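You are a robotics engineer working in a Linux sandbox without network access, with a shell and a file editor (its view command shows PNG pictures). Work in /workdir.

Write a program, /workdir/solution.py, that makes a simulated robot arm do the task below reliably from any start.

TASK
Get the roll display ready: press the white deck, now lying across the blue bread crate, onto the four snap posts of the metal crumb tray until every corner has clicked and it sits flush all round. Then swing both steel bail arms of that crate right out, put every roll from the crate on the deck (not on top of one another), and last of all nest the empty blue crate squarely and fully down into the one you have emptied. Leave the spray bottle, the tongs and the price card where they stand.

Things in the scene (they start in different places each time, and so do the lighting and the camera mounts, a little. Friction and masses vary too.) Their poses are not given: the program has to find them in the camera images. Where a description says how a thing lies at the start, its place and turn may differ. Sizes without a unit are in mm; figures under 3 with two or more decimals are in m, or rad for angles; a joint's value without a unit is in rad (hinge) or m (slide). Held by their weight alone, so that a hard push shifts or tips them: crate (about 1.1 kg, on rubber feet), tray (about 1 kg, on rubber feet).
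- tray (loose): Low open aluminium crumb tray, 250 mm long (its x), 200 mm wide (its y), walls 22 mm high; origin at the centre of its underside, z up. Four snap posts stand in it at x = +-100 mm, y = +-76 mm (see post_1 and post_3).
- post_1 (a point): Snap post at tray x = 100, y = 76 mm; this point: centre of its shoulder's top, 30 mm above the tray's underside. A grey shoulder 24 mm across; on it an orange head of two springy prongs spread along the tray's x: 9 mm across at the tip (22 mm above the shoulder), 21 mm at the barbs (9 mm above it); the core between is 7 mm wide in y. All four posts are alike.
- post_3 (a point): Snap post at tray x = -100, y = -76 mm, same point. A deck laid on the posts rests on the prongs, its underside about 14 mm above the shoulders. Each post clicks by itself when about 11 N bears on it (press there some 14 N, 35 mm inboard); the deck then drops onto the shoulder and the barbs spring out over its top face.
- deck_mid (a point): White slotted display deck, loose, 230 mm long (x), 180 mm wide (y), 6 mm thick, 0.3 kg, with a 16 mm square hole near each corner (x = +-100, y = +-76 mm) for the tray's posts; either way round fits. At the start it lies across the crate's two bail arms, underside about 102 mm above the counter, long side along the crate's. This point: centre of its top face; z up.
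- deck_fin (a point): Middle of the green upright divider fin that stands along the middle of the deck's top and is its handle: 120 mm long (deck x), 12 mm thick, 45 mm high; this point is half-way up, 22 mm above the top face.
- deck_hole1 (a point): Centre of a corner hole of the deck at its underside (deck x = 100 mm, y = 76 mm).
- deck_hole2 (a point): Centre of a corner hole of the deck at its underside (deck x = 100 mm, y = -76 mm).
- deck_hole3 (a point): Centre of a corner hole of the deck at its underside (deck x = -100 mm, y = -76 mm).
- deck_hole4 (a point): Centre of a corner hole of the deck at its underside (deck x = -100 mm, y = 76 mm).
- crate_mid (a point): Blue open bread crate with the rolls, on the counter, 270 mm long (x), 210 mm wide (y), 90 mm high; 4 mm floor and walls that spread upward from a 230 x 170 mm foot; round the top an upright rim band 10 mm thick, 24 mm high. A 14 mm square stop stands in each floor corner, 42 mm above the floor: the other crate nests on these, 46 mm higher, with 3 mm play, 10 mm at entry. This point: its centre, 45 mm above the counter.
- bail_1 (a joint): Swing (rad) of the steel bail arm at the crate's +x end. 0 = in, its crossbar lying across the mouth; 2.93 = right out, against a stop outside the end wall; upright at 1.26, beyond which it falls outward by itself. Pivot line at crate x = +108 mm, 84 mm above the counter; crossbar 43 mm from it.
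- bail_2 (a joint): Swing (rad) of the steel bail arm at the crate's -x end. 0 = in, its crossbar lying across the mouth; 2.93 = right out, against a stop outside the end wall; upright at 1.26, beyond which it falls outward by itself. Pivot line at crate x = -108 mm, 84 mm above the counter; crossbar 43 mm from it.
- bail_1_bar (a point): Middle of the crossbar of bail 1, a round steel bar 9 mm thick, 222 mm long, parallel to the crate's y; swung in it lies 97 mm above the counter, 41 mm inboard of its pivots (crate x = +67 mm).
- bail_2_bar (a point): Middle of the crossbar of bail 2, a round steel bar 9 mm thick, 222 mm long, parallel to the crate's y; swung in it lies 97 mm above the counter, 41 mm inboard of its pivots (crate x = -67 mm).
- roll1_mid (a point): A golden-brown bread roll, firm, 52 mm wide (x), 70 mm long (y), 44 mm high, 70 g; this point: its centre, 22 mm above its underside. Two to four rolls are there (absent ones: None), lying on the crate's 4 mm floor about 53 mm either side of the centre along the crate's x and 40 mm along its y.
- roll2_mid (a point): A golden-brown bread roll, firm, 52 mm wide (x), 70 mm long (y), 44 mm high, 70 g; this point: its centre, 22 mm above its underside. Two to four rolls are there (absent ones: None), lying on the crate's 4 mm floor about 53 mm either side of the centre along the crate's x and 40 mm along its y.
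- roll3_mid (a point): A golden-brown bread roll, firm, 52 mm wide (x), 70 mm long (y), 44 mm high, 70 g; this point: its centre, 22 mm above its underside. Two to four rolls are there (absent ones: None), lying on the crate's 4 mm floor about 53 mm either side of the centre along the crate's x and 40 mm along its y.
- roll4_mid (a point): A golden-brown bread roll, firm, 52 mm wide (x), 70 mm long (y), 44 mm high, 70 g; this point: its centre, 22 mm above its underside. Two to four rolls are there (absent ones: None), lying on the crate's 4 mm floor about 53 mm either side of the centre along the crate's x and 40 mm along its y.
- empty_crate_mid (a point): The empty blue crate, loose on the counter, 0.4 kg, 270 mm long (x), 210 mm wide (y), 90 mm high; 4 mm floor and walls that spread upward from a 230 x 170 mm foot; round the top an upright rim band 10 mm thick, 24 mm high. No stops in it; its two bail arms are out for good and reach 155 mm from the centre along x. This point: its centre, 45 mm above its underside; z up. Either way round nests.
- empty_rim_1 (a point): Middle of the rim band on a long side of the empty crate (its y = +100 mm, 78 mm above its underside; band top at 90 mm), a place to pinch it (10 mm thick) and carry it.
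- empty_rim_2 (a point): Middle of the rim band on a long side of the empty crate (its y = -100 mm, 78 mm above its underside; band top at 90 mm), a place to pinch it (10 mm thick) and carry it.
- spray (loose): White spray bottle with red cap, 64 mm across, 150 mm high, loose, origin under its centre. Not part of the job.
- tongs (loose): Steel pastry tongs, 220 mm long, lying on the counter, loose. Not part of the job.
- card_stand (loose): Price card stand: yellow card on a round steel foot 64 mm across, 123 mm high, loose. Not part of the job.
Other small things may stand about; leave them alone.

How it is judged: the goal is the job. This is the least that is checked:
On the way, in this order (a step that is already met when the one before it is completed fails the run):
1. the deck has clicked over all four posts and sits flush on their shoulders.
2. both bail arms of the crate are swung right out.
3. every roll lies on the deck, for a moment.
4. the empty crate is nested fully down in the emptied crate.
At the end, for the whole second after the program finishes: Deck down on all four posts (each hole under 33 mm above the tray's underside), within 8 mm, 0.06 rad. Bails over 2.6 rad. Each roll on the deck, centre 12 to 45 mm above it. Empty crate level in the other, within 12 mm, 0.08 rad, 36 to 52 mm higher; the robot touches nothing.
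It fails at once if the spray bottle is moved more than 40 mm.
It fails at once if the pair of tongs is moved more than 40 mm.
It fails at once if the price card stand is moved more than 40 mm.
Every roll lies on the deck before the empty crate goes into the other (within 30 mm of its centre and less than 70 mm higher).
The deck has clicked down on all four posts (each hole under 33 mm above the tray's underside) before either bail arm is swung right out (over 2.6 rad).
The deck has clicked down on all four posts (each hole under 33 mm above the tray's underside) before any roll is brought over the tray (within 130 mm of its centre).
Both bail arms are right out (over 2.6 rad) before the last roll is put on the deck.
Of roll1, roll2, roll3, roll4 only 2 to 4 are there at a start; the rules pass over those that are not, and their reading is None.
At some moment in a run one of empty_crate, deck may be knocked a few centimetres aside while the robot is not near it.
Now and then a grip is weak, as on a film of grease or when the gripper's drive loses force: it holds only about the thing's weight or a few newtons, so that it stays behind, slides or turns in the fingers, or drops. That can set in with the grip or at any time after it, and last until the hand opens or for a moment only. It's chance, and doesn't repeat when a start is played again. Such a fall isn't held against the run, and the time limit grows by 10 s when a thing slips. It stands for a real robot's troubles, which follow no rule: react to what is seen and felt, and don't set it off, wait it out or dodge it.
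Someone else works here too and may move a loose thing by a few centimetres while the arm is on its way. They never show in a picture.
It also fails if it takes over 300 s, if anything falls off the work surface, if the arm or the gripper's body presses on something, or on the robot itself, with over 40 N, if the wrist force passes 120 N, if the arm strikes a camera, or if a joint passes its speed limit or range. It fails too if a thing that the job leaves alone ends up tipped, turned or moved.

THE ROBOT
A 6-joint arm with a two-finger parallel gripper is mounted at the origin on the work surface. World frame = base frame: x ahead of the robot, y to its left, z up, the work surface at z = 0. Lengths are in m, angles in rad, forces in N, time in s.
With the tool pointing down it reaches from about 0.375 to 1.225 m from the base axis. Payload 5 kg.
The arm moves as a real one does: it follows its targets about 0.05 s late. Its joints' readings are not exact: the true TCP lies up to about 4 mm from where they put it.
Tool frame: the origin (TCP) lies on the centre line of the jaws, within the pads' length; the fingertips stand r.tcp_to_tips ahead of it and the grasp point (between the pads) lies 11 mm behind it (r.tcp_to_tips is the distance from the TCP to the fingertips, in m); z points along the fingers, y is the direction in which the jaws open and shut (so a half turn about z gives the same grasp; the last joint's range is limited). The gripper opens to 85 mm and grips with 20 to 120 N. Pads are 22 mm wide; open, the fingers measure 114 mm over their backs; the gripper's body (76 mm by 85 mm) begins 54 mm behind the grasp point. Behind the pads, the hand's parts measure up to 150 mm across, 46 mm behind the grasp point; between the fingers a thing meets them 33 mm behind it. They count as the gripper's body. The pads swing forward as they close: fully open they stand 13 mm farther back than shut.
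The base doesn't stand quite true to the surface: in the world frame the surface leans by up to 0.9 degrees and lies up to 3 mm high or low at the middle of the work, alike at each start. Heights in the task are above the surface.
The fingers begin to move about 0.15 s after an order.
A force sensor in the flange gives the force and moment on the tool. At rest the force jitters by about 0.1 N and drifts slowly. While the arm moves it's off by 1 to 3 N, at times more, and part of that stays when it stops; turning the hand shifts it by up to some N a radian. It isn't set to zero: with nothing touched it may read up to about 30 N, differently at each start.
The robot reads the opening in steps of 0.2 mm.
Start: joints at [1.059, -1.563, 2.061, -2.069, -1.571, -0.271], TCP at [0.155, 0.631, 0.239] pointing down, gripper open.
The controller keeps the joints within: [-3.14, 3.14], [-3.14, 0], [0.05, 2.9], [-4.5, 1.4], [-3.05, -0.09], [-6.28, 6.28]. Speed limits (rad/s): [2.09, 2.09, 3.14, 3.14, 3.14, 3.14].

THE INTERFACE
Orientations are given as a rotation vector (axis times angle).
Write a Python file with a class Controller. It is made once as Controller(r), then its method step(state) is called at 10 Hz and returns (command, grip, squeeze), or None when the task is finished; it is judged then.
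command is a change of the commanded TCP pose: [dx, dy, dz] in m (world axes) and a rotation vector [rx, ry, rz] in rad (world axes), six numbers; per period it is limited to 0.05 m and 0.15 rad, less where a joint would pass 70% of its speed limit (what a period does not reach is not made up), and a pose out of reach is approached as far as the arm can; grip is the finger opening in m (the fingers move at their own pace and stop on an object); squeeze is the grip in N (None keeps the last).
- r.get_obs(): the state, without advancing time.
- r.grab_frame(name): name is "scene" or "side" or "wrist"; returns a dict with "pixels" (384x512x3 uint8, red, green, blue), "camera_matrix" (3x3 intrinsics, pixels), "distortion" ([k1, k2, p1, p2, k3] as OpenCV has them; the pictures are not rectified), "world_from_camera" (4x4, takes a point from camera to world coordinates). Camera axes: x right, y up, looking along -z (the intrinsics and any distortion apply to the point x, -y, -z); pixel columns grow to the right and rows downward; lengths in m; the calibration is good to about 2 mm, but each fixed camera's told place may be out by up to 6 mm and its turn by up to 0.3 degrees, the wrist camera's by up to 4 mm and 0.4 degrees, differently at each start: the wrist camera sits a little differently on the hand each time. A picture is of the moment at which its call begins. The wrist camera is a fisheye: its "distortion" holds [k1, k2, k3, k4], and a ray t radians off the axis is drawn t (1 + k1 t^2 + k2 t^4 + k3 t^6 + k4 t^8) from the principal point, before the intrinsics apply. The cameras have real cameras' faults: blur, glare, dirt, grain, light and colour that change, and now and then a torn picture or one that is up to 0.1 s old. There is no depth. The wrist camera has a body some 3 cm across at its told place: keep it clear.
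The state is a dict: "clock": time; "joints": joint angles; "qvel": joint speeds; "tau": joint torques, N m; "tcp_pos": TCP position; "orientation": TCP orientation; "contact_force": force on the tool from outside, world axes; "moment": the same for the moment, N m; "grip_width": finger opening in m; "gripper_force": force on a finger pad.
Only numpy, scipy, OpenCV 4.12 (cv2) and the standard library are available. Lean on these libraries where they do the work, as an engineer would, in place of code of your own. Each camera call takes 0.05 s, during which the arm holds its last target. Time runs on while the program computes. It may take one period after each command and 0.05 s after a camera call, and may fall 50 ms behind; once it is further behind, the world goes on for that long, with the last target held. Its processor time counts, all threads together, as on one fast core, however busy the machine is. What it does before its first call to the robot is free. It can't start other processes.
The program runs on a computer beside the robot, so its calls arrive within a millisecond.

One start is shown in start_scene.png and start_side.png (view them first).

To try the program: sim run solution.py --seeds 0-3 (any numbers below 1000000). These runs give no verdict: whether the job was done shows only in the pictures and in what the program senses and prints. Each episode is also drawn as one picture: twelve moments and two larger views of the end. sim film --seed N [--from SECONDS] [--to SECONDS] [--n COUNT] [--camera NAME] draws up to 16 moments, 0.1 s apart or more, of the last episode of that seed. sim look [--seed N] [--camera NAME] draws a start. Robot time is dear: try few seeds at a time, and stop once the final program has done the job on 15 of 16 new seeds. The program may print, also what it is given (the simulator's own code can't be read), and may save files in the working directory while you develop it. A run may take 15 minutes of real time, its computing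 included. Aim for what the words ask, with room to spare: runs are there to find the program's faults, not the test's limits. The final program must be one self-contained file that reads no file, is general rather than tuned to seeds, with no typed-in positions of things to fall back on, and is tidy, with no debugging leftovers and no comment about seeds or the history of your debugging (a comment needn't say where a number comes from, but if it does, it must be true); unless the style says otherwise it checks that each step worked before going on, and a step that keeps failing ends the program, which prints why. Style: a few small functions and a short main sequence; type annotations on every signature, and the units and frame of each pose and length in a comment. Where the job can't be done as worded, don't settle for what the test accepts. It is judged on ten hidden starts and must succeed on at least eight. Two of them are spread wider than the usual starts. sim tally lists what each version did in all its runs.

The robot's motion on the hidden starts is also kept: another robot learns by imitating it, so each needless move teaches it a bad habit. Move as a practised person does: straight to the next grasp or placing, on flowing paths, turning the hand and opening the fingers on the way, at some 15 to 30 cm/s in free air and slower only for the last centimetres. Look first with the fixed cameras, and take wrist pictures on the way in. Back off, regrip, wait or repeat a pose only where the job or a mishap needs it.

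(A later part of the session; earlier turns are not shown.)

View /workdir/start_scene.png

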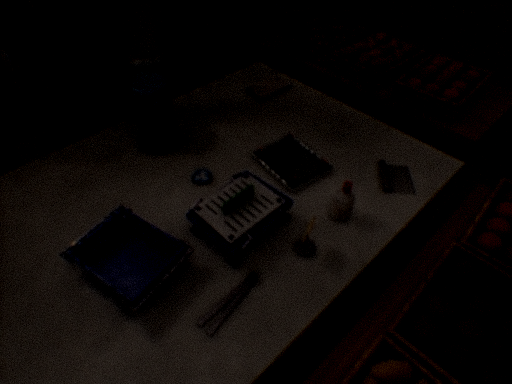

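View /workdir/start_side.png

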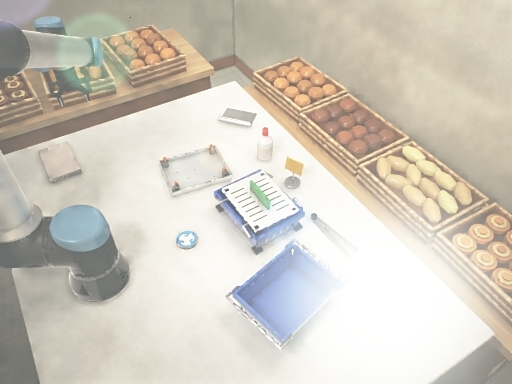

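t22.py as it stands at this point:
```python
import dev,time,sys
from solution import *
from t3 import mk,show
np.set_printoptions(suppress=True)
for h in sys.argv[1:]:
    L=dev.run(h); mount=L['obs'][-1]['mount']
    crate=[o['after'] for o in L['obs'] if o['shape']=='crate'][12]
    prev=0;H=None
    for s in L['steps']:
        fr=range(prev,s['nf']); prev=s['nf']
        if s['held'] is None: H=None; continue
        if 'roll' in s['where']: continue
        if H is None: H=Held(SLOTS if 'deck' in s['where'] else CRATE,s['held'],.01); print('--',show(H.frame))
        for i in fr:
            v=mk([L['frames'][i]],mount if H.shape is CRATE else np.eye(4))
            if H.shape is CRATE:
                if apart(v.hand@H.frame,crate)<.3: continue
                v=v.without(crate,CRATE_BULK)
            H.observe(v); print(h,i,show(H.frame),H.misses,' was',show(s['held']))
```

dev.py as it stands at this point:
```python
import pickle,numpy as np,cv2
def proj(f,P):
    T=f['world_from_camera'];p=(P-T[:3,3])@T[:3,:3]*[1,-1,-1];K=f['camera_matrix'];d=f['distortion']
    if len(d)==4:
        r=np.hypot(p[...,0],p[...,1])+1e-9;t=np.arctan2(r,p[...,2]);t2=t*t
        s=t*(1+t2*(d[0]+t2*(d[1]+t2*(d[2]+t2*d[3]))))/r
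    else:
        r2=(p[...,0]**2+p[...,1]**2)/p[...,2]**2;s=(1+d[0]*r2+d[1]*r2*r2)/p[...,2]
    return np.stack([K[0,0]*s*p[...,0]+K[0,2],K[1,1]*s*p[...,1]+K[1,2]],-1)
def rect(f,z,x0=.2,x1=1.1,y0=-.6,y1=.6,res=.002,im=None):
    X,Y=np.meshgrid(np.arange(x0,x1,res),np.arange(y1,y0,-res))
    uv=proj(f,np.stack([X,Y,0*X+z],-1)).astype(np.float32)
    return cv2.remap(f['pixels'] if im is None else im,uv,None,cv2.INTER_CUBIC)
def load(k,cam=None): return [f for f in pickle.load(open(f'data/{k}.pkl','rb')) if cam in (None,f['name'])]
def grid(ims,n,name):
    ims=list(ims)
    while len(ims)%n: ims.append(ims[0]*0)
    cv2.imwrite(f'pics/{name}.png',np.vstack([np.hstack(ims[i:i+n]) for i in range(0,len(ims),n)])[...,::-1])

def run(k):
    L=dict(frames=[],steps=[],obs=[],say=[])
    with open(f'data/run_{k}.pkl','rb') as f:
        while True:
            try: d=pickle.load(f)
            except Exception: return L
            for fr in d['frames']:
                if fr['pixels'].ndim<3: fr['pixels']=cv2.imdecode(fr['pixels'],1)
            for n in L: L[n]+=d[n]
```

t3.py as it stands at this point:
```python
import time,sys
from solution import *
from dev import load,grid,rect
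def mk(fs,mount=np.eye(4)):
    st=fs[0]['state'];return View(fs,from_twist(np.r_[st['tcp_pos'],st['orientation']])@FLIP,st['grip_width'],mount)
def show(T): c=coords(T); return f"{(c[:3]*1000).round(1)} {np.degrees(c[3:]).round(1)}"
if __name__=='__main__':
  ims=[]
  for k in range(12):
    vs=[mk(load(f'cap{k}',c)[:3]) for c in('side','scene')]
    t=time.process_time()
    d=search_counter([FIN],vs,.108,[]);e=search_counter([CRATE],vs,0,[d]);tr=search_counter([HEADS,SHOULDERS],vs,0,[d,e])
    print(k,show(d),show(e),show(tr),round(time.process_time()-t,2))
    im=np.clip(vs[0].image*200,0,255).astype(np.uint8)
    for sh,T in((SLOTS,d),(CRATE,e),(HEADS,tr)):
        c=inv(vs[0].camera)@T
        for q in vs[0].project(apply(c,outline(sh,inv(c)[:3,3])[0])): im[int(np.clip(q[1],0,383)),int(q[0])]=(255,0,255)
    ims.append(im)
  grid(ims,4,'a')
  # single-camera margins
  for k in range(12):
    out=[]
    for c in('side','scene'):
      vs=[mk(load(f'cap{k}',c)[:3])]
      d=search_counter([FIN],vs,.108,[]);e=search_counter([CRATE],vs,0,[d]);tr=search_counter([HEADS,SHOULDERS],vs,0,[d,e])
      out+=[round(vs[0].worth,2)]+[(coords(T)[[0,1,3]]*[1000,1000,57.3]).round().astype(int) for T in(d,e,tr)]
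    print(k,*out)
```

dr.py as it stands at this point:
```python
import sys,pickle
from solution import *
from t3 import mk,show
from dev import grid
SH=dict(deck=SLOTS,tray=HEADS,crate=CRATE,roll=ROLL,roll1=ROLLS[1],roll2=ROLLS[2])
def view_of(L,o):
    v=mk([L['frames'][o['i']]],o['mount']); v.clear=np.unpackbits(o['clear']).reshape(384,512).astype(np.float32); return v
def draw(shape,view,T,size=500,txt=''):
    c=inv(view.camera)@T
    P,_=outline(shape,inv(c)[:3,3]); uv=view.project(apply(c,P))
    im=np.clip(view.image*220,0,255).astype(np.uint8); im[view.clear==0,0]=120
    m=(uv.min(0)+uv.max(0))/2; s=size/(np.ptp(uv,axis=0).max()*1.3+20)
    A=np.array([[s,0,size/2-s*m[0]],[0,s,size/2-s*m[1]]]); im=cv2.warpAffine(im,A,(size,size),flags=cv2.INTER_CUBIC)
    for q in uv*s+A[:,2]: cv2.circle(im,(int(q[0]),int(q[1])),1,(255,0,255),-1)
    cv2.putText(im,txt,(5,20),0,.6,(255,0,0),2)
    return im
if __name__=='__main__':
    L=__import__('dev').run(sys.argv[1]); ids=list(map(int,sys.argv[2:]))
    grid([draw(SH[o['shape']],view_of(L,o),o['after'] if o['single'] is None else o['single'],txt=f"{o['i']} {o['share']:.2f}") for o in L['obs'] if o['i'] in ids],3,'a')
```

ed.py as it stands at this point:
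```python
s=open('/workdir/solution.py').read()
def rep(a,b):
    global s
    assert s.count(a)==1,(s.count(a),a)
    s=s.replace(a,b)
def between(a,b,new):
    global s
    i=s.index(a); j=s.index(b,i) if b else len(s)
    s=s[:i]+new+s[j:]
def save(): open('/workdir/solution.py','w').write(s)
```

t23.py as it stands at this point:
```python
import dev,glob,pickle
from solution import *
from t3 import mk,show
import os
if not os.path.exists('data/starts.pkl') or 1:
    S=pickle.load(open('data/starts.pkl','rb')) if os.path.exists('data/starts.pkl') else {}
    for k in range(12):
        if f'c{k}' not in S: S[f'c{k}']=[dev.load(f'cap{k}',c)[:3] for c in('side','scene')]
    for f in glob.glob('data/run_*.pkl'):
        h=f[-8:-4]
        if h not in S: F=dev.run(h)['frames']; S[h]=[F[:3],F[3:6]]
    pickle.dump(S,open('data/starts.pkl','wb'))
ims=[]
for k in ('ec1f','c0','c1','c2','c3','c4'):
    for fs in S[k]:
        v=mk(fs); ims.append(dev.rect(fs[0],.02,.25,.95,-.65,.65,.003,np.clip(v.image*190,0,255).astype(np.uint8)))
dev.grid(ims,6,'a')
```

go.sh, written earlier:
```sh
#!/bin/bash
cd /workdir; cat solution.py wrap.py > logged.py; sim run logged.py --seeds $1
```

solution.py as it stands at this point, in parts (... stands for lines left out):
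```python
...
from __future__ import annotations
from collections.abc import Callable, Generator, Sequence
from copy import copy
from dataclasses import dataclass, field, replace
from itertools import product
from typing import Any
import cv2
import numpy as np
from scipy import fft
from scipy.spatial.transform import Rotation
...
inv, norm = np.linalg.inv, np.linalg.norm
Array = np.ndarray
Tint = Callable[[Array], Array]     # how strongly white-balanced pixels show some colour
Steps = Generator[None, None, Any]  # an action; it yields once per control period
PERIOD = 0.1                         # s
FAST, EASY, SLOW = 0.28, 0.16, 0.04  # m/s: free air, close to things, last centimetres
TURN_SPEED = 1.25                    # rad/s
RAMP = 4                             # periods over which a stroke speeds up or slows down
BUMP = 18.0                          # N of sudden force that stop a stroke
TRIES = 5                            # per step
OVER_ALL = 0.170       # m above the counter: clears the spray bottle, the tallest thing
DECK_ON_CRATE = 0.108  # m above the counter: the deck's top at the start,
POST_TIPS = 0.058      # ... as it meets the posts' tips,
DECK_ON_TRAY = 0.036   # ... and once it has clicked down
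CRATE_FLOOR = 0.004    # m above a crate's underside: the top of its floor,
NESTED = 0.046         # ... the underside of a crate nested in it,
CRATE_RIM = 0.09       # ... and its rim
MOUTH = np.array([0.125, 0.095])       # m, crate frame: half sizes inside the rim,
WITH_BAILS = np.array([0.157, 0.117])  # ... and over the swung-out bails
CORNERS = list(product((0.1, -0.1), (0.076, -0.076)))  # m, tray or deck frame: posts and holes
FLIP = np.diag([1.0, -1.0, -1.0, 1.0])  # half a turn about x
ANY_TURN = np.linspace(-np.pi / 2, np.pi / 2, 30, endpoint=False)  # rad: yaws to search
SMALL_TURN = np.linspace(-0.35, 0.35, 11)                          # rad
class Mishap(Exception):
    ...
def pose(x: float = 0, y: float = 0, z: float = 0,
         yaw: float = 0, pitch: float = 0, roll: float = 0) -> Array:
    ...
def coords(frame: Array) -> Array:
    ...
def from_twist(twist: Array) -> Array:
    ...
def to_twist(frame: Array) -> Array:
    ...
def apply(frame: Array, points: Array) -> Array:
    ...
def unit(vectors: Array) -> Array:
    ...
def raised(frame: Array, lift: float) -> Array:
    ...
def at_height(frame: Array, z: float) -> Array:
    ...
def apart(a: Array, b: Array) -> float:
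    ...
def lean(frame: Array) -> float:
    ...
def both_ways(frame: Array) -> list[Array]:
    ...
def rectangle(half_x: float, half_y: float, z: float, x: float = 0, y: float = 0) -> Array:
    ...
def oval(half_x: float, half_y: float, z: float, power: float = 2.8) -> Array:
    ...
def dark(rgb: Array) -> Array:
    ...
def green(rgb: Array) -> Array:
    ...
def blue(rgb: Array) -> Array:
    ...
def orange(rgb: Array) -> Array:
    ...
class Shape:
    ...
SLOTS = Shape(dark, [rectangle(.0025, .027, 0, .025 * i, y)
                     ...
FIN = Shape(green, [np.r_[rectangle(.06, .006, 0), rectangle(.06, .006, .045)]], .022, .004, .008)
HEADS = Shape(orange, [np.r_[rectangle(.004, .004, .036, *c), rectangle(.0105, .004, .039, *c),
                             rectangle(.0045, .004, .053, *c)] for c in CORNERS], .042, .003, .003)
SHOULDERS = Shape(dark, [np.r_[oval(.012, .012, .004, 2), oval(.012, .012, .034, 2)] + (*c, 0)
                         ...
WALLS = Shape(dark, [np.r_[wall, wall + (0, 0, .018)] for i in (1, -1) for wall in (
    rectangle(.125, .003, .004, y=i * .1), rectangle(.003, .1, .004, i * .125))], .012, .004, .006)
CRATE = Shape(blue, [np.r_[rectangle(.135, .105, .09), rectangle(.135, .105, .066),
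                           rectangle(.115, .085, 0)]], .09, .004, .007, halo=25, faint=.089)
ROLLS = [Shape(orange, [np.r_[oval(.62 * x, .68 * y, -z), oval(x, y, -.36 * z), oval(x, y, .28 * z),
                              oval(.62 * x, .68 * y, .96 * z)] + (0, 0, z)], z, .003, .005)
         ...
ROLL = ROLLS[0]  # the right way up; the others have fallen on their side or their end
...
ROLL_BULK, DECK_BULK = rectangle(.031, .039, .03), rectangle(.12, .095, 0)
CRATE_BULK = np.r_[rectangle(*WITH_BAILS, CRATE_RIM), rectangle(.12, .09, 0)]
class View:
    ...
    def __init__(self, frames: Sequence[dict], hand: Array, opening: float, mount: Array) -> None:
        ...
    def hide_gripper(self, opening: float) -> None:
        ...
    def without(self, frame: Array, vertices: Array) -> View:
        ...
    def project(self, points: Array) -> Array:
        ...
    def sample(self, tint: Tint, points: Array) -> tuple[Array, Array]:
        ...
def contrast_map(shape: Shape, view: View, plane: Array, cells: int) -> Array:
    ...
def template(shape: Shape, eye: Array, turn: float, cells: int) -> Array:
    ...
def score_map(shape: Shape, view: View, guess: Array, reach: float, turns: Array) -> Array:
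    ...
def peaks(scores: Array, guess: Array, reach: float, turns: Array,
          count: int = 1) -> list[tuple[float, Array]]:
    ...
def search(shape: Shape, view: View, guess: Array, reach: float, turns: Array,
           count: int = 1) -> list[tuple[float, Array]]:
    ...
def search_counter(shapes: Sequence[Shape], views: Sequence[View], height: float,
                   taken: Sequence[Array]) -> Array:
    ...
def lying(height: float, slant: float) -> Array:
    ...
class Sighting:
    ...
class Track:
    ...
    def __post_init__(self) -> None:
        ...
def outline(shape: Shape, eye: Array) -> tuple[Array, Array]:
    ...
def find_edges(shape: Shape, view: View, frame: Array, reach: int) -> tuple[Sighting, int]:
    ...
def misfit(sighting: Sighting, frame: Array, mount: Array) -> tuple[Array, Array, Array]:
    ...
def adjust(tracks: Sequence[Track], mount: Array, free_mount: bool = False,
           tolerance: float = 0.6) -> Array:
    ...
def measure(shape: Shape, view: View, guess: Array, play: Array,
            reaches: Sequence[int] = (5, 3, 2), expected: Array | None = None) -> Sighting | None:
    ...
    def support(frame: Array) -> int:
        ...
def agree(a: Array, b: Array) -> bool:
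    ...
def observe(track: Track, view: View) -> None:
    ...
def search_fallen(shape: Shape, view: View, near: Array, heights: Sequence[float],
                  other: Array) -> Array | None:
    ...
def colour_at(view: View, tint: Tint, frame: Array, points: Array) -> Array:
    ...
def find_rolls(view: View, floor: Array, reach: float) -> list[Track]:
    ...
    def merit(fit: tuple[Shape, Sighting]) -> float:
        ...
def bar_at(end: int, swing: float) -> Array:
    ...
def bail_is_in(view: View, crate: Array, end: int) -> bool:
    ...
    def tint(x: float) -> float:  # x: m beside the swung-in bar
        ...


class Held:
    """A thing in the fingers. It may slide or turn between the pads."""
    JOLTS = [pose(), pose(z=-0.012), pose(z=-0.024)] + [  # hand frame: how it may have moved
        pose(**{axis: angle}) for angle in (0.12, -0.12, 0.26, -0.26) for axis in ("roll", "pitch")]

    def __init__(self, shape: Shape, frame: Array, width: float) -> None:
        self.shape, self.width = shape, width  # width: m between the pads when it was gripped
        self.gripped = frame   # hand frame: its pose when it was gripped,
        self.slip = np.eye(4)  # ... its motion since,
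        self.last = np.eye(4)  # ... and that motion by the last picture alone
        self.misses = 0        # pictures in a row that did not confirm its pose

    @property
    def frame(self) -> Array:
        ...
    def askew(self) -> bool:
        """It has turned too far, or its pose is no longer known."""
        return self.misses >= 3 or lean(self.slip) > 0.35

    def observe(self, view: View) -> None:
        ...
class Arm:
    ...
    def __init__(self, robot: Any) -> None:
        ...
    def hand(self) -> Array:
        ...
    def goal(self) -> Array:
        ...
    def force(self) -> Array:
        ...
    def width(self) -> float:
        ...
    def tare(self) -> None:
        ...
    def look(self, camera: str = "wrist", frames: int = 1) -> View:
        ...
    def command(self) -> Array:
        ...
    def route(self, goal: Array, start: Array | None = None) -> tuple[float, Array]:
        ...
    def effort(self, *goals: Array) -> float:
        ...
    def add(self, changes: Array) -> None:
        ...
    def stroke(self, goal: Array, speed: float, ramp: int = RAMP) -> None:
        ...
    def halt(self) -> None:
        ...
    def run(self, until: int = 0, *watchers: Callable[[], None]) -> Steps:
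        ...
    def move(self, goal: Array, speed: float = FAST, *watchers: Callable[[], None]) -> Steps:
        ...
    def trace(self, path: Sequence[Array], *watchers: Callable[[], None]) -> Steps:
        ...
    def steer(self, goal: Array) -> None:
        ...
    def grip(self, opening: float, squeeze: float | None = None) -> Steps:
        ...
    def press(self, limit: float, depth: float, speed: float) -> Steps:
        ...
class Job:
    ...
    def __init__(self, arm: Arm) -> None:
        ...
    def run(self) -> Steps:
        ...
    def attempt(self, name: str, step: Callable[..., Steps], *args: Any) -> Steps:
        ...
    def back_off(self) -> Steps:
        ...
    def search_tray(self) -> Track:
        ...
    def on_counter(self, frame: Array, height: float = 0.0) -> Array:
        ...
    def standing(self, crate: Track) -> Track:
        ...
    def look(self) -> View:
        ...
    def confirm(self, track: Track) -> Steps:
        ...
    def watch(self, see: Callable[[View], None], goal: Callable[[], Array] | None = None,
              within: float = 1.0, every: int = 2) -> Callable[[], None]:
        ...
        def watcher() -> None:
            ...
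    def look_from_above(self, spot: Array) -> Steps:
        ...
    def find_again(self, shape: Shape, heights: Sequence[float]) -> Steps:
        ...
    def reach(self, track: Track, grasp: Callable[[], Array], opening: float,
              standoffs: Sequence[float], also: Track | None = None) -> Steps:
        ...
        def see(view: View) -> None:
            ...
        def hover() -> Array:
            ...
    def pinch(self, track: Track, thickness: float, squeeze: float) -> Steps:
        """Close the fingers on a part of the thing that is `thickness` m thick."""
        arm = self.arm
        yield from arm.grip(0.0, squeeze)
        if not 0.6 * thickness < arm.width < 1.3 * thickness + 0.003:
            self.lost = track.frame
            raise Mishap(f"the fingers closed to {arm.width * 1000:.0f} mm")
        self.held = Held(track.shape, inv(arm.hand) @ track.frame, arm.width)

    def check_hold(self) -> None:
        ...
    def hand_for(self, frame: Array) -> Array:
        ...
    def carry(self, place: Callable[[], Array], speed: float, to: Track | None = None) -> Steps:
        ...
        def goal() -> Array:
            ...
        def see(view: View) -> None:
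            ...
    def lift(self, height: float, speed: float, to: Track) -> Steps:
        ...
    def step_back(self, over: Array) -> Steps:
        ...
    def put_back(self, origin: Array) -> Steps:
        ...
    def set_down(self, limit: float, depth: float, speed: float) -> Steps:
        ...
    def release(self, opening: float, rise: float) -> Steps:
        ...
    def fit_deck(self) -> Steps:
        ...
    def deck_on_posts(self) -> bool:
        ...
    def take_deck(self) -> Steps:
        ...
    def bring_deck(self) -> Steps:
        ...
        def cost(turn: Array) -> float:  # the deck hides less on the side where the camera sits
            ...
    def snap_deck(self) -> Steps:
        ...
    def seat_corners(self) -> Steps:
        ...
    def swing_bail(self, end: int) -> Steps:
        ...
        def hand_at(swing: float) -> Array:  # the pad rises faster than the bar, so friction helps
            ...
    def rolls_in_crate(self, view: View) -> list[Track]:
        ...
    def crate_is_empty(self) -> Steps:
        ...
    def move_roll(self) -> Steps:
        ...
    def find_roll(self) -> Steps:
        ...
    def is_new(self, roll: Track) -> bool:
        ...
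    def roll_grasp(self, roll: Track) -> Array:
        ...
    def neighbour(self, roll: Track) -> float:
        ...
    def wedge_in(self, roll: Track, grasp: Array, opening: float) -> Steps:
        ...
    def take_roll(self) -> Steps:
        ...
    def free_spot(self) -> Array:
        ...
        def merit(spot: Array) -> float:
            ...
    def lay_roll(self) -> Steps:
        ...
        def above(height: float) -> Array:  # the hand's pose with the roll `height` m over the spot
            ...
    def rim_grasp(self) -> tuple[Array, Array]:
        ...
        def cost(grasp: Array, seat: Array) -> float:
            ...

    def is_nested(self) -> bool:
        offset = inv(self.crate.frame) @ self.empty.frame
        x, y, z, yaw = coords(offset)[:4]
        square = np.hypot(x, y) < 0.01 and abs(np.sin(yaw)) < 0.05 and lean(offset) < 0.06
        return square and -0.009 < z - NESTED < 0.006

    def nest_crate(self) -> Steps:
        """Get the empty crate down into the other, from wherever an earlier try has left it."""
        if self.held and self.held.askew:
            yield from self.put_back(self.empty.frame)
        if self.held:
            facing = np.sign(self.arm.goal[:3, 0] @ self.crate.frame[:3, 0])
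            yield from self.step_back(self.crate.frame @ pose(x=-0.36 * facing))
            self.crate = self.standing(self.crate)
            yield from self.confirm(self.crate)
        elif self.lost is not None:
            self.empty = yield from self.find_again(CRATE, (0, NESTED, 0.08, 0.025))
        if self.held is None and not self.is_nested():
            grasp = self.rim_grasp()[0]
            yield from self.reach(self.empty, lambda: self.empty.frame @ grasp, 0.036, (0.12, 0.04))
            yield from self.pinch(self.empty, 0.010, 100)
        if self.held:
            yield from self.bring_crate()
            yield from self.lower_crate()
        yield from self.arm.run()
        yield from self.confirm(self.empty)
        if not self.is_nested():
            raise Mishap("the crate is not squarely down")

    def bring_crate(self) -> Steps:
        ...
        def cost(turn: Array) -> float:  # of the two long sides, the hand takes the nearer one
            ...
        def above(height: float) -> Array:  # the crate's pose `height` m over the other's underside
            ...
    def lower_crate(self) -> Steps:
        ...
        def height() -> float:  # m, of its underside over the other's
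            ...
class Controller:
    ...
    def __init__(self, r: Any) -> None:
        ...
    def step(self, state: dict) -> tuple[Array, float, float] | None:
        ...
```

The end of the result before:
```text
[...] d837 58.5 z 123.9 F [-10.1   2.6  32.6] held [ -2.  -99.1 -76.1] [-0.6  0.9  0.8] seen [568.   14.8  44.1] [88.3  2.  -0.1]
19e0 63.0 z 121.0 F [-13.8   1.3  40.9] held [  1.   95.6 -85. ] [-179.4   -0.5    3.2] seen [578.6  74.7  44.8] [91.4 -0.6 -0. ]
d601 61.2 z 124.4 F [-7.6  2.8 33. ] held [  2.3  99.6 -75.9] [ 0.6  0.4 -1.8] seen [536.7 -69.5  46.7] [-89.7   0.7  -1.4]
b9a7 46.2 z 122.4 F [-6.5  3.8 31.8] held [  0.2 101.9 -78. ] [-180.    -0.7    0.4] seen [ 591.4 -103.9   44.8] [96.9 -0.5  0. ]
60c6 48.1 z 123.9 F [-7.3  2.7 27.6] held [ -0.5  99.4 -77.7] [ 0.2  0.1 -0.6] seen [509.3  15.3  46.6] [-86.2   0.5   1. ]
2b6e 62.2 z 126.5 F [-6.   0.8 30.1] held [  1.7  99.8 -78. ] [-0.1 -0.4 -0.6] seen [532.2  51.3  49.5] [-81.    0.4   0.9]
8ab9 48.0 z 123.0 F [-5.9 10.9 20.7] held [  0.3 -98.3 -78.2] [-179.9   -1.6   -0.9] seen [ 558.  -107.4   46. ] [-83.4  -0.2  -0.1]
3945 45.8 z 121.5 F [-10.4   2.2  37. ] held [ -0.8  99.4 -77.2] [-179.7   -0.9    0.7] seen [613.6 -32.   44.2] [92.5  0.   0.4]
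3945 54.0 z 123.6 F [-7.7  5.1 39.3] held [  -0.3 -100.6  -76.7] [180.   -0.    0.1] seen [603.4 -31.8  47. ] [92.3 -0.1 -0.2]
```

```bash
cd /workdir && python3 t22.py 19e0 | tail -12; cat > t25.py <<'E'
import dev,sys
from solution import *
from t3 import mk,show
from dr import draw
L=dev.run(sys.argv[1]); mount=L['obs'][-1]['mount']; prev=0; ims=[]
crate=[o['after'] for o in L['obs'] if o['shape']=='crate'][12]
for s in L['steps']:
    fr=range(prev,s['nf']); prev=s['nf']
    if 'bring_crate' in s['where']:
        for i in fr:
            v=mk([L['frames'][i]],mount).without(crate,CRATE_BULK); ims.append(draw(CRATE,v,v.hand@s['held'],380,txt=str(i)))
dev.grid(ims[:8],4,'a')
E
python3 t25.py 19e0
```

View /workdir/pics/a.png

```text
19e0 32 [ -0.8  -1.6 -15. ] [-179.9   -0.2    0.2] 0  was [ -0.8  -1.6 -15. ] [-179.9   -0.2    0.2]
19e0 33 [ -0.8  -1.6 -15.1] [-179.9   -0.2    0.2] 0  was [ -0.8  -1.6 -15. ] [-179.9   -0.2    0.2]
19e0 34 [ -0.8  -1.6 -15. ] [-179.9   -0.3    0.2] 0  was [ -0.8  -1.7 -15. ] [-179.9   -0.2    0.2]
19e0 35 [ -0.8  -1.6 -15.1] [-179.9   -0.2    0.2] 0  was [ -2.6  -0.2 -15. ] [180.   -0.5   0.2]
19e0 36 [ -0.8  -1.6 -15.1] [-179.9   -0.2    0.2] 0  was [ -2.6  -0.2 -15. ] [180.   -0.5   0.2]
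-- [  0.5 100.2 -76.5] [180.    0.1  -0. ]
19e0 112 [  0.5 100.2 -76.5] [180.    0.1  -0. ] 1  was [ -0.8  99.5 -76.7] [-179.7   -1.2    0.7]
19e0 113 [  0.5 100.2 -76.5] [180.    0.1  -0. ] 2  was [ -0.8  99.5 -76.7] [-179.7   -1.2    0.7]
19e0 114 [ -2.2  96.6 -78.5] [-178.6    1.7    1.9] 0  was [ -2.2  96.4 -79. ] [-178.6    1.2    2. ]
19e0 115 [ -2.2  96.6 -78.5] [-178.6    1.7    1.9] 1  was [ -2.2  96.4 -79. ] [-178.6    1.2    2. ]
19e0 116 [  0.2  95.8 -83.3] [-179.2   -0.2    2.9] 0  was [  0.6  95.6 -83.8] [-179.3   -0.1    3. ]
19e0 117 [  0.9  95.8 -84.6] [-179.3    0.     3.1] 0  was [  1.   95.6 -85. ] [-179.4   -0.5    3.2]
```

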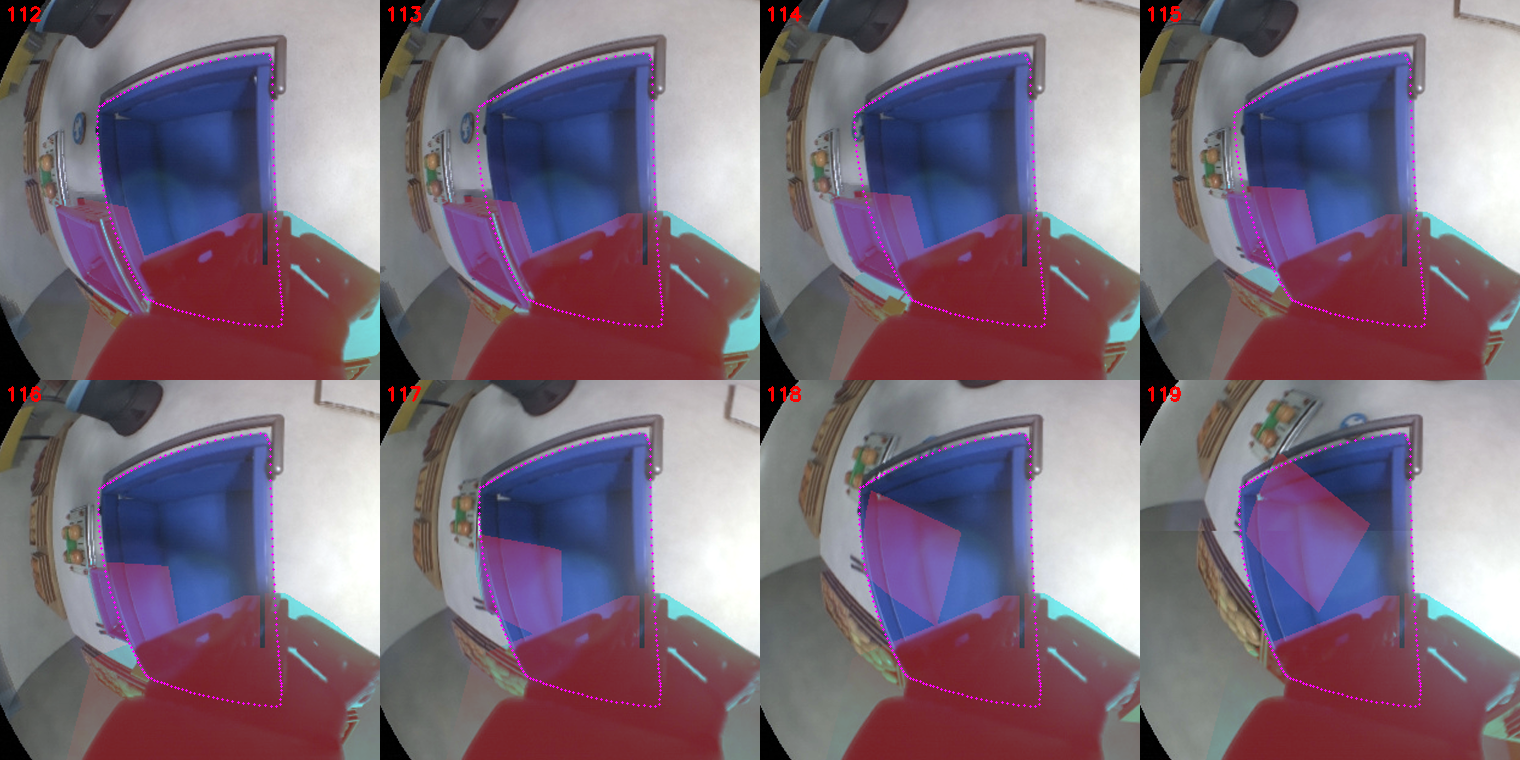

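```bash
cd /workdir && cat > e5.py <<'E'
from ed import *
between('''        offset = inv(self.crate.frame) @ self.empty.frame
''','''    def nest_crate''','''        """Level, at that height and over the other crate, it can only be on the four stops."""
        offset = inv(self.crate.frame) @ self.empty.frame
        x, y, z, yaw = coords(offset)[:4]
        over = np.hypot(x, y) < 0.025 and abs(np.sin(yaw)) < 0.12
        return over and lean(offset) < 0.06 and -0.009 < z - NESTED < 0.006

''')
rep('''    def __init__(self, shape: Shape, frame: Array, width: float) -> None:
        self.shape, self.width = shape, width  # width: m between the pads when it was gripped
''','''    def __init__(self, shape: Shape, frame: Array, width: float, patience: int) -> None:
        self.shape, self.width = shape, width  # width: m between the pads when it was gripped
        self.patience = patience               # misses after which its pose counts as unknown
''')
rep("self.misses >= 3 or","self.misses >= self.patience or")
rep('''        self.held = Held(track.shape, inv(arm.hand) @ track.frame, arm.width)
''','''        patience = 12 if self.careful else 4  # the last mishap may have been a false alarm
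        self.held = Held(track.shape, inv(arm.hand) @ track.frame, arm.width, patience)
''')
save()
E
python3 e5.py; awk 'length>100{print FNR": "$0}' solution.py; python3 t23.py; rm data/run_*; ./go.sh 300-307 | grep -v "drawn\|mount"
```

```text
seed 300: ran (71.46 s, 0.41 s of it while the program computed)
  peaks (forces smoothed over 0.04 s; joint_speed as a share of its limit): {'wrist_N': 54.05, 'joint_speed': 0.54}; upsets: ['tray was moved 15 mm at 8.8 s']
  printed:
    log f79e
    12.7 s, trying to fit the deck: the deck is not on the posts
seed 301: ran (54.16 s, 0.46 s of it while the program computed)
  peaks (forces smoothed over 0.04 s; joint_speed as a share of its limit): {'wrist_N': 58.85, 'joint_speed': 0.58}; upsets: ['tray was moved 23 mm at 7.8 s']
  printed:
    log cfad
seed 302: ran (70.29 s, 0.49 s of it while the program computed)
  peaks (forces smoothed over 0.04 s; joint_speed as a share of its limit): {'wrist_N': 56.0, 'joint_speed': 0.57}; upsets: ['tray was moved 35 mm at 1.8 s']
  printed:
    log 387f
seed 303: ran (46.78 s, 0.53 s of it while the program computed)
  peaks (forces smoothed over 0.04 s; joint_speed as a share of its limit): {'wrist_N': 53.14, 'joint_speed': 0.52}
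  printed:
    log b8ec
seed 304: ran (54.33 s, 0.38 s of it while the program computed)
  peaks (forces smoothed over 0.04 s; joint_speed as a share of its limit): {'wrist_N': 55.7, 'joint_speed': 0.52}
  printed:
    log 0ebe
seed 305: ran (47.5 s, 0.2 s of it while the program computed)
  peaks (forces smoothed over 0.04 s; joint_speed as a share of its limit): {'wrist_N': 58.52, 'joint_speed': 0.55}; upsets: ['tray was moved 32 mm at 4.4 s', 'empty_crate knocked at 19.4 s']
  printed:
    log 527b
    44.9 s, trying to nest the empty crate: the hand ran into something
seed 306: ran (64.58 s, 0.98 s of it while the program computed)
  peaks (forces smoothed over 0.04 s; joint_speed as a share of its limit): {'wrist_N': 83.91, 'joint_speed': 0.57}; upsets: ['tray was moved 31 mm at 7.9 s']
  printed:
    log 6a13
    44.4 s, trying to nest the empty crate: the fingers closed to 1 mm
    52.4 s, trying to nest the empty crate: the fingers closed to 1 mm
    57.6 s, trying to nest the empty crate: the hand ran into something
    59.6 s, trying to nest the empty crate: the hand ran into something
    62.3 s, trying to nest the empty crate: the hand ran into something
    Stopping: could not nest the empty crate in 5 tries
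seed 307: ran (55.35 s, 0.55 s of it while the program computed)
  peaks (forces smoothed over 0.04 s; joint_speed as a share of its limit): {'wrist_N': 58.73, 'joint_speed': 0.52}
  printed:
    log 3a95
8 run
```

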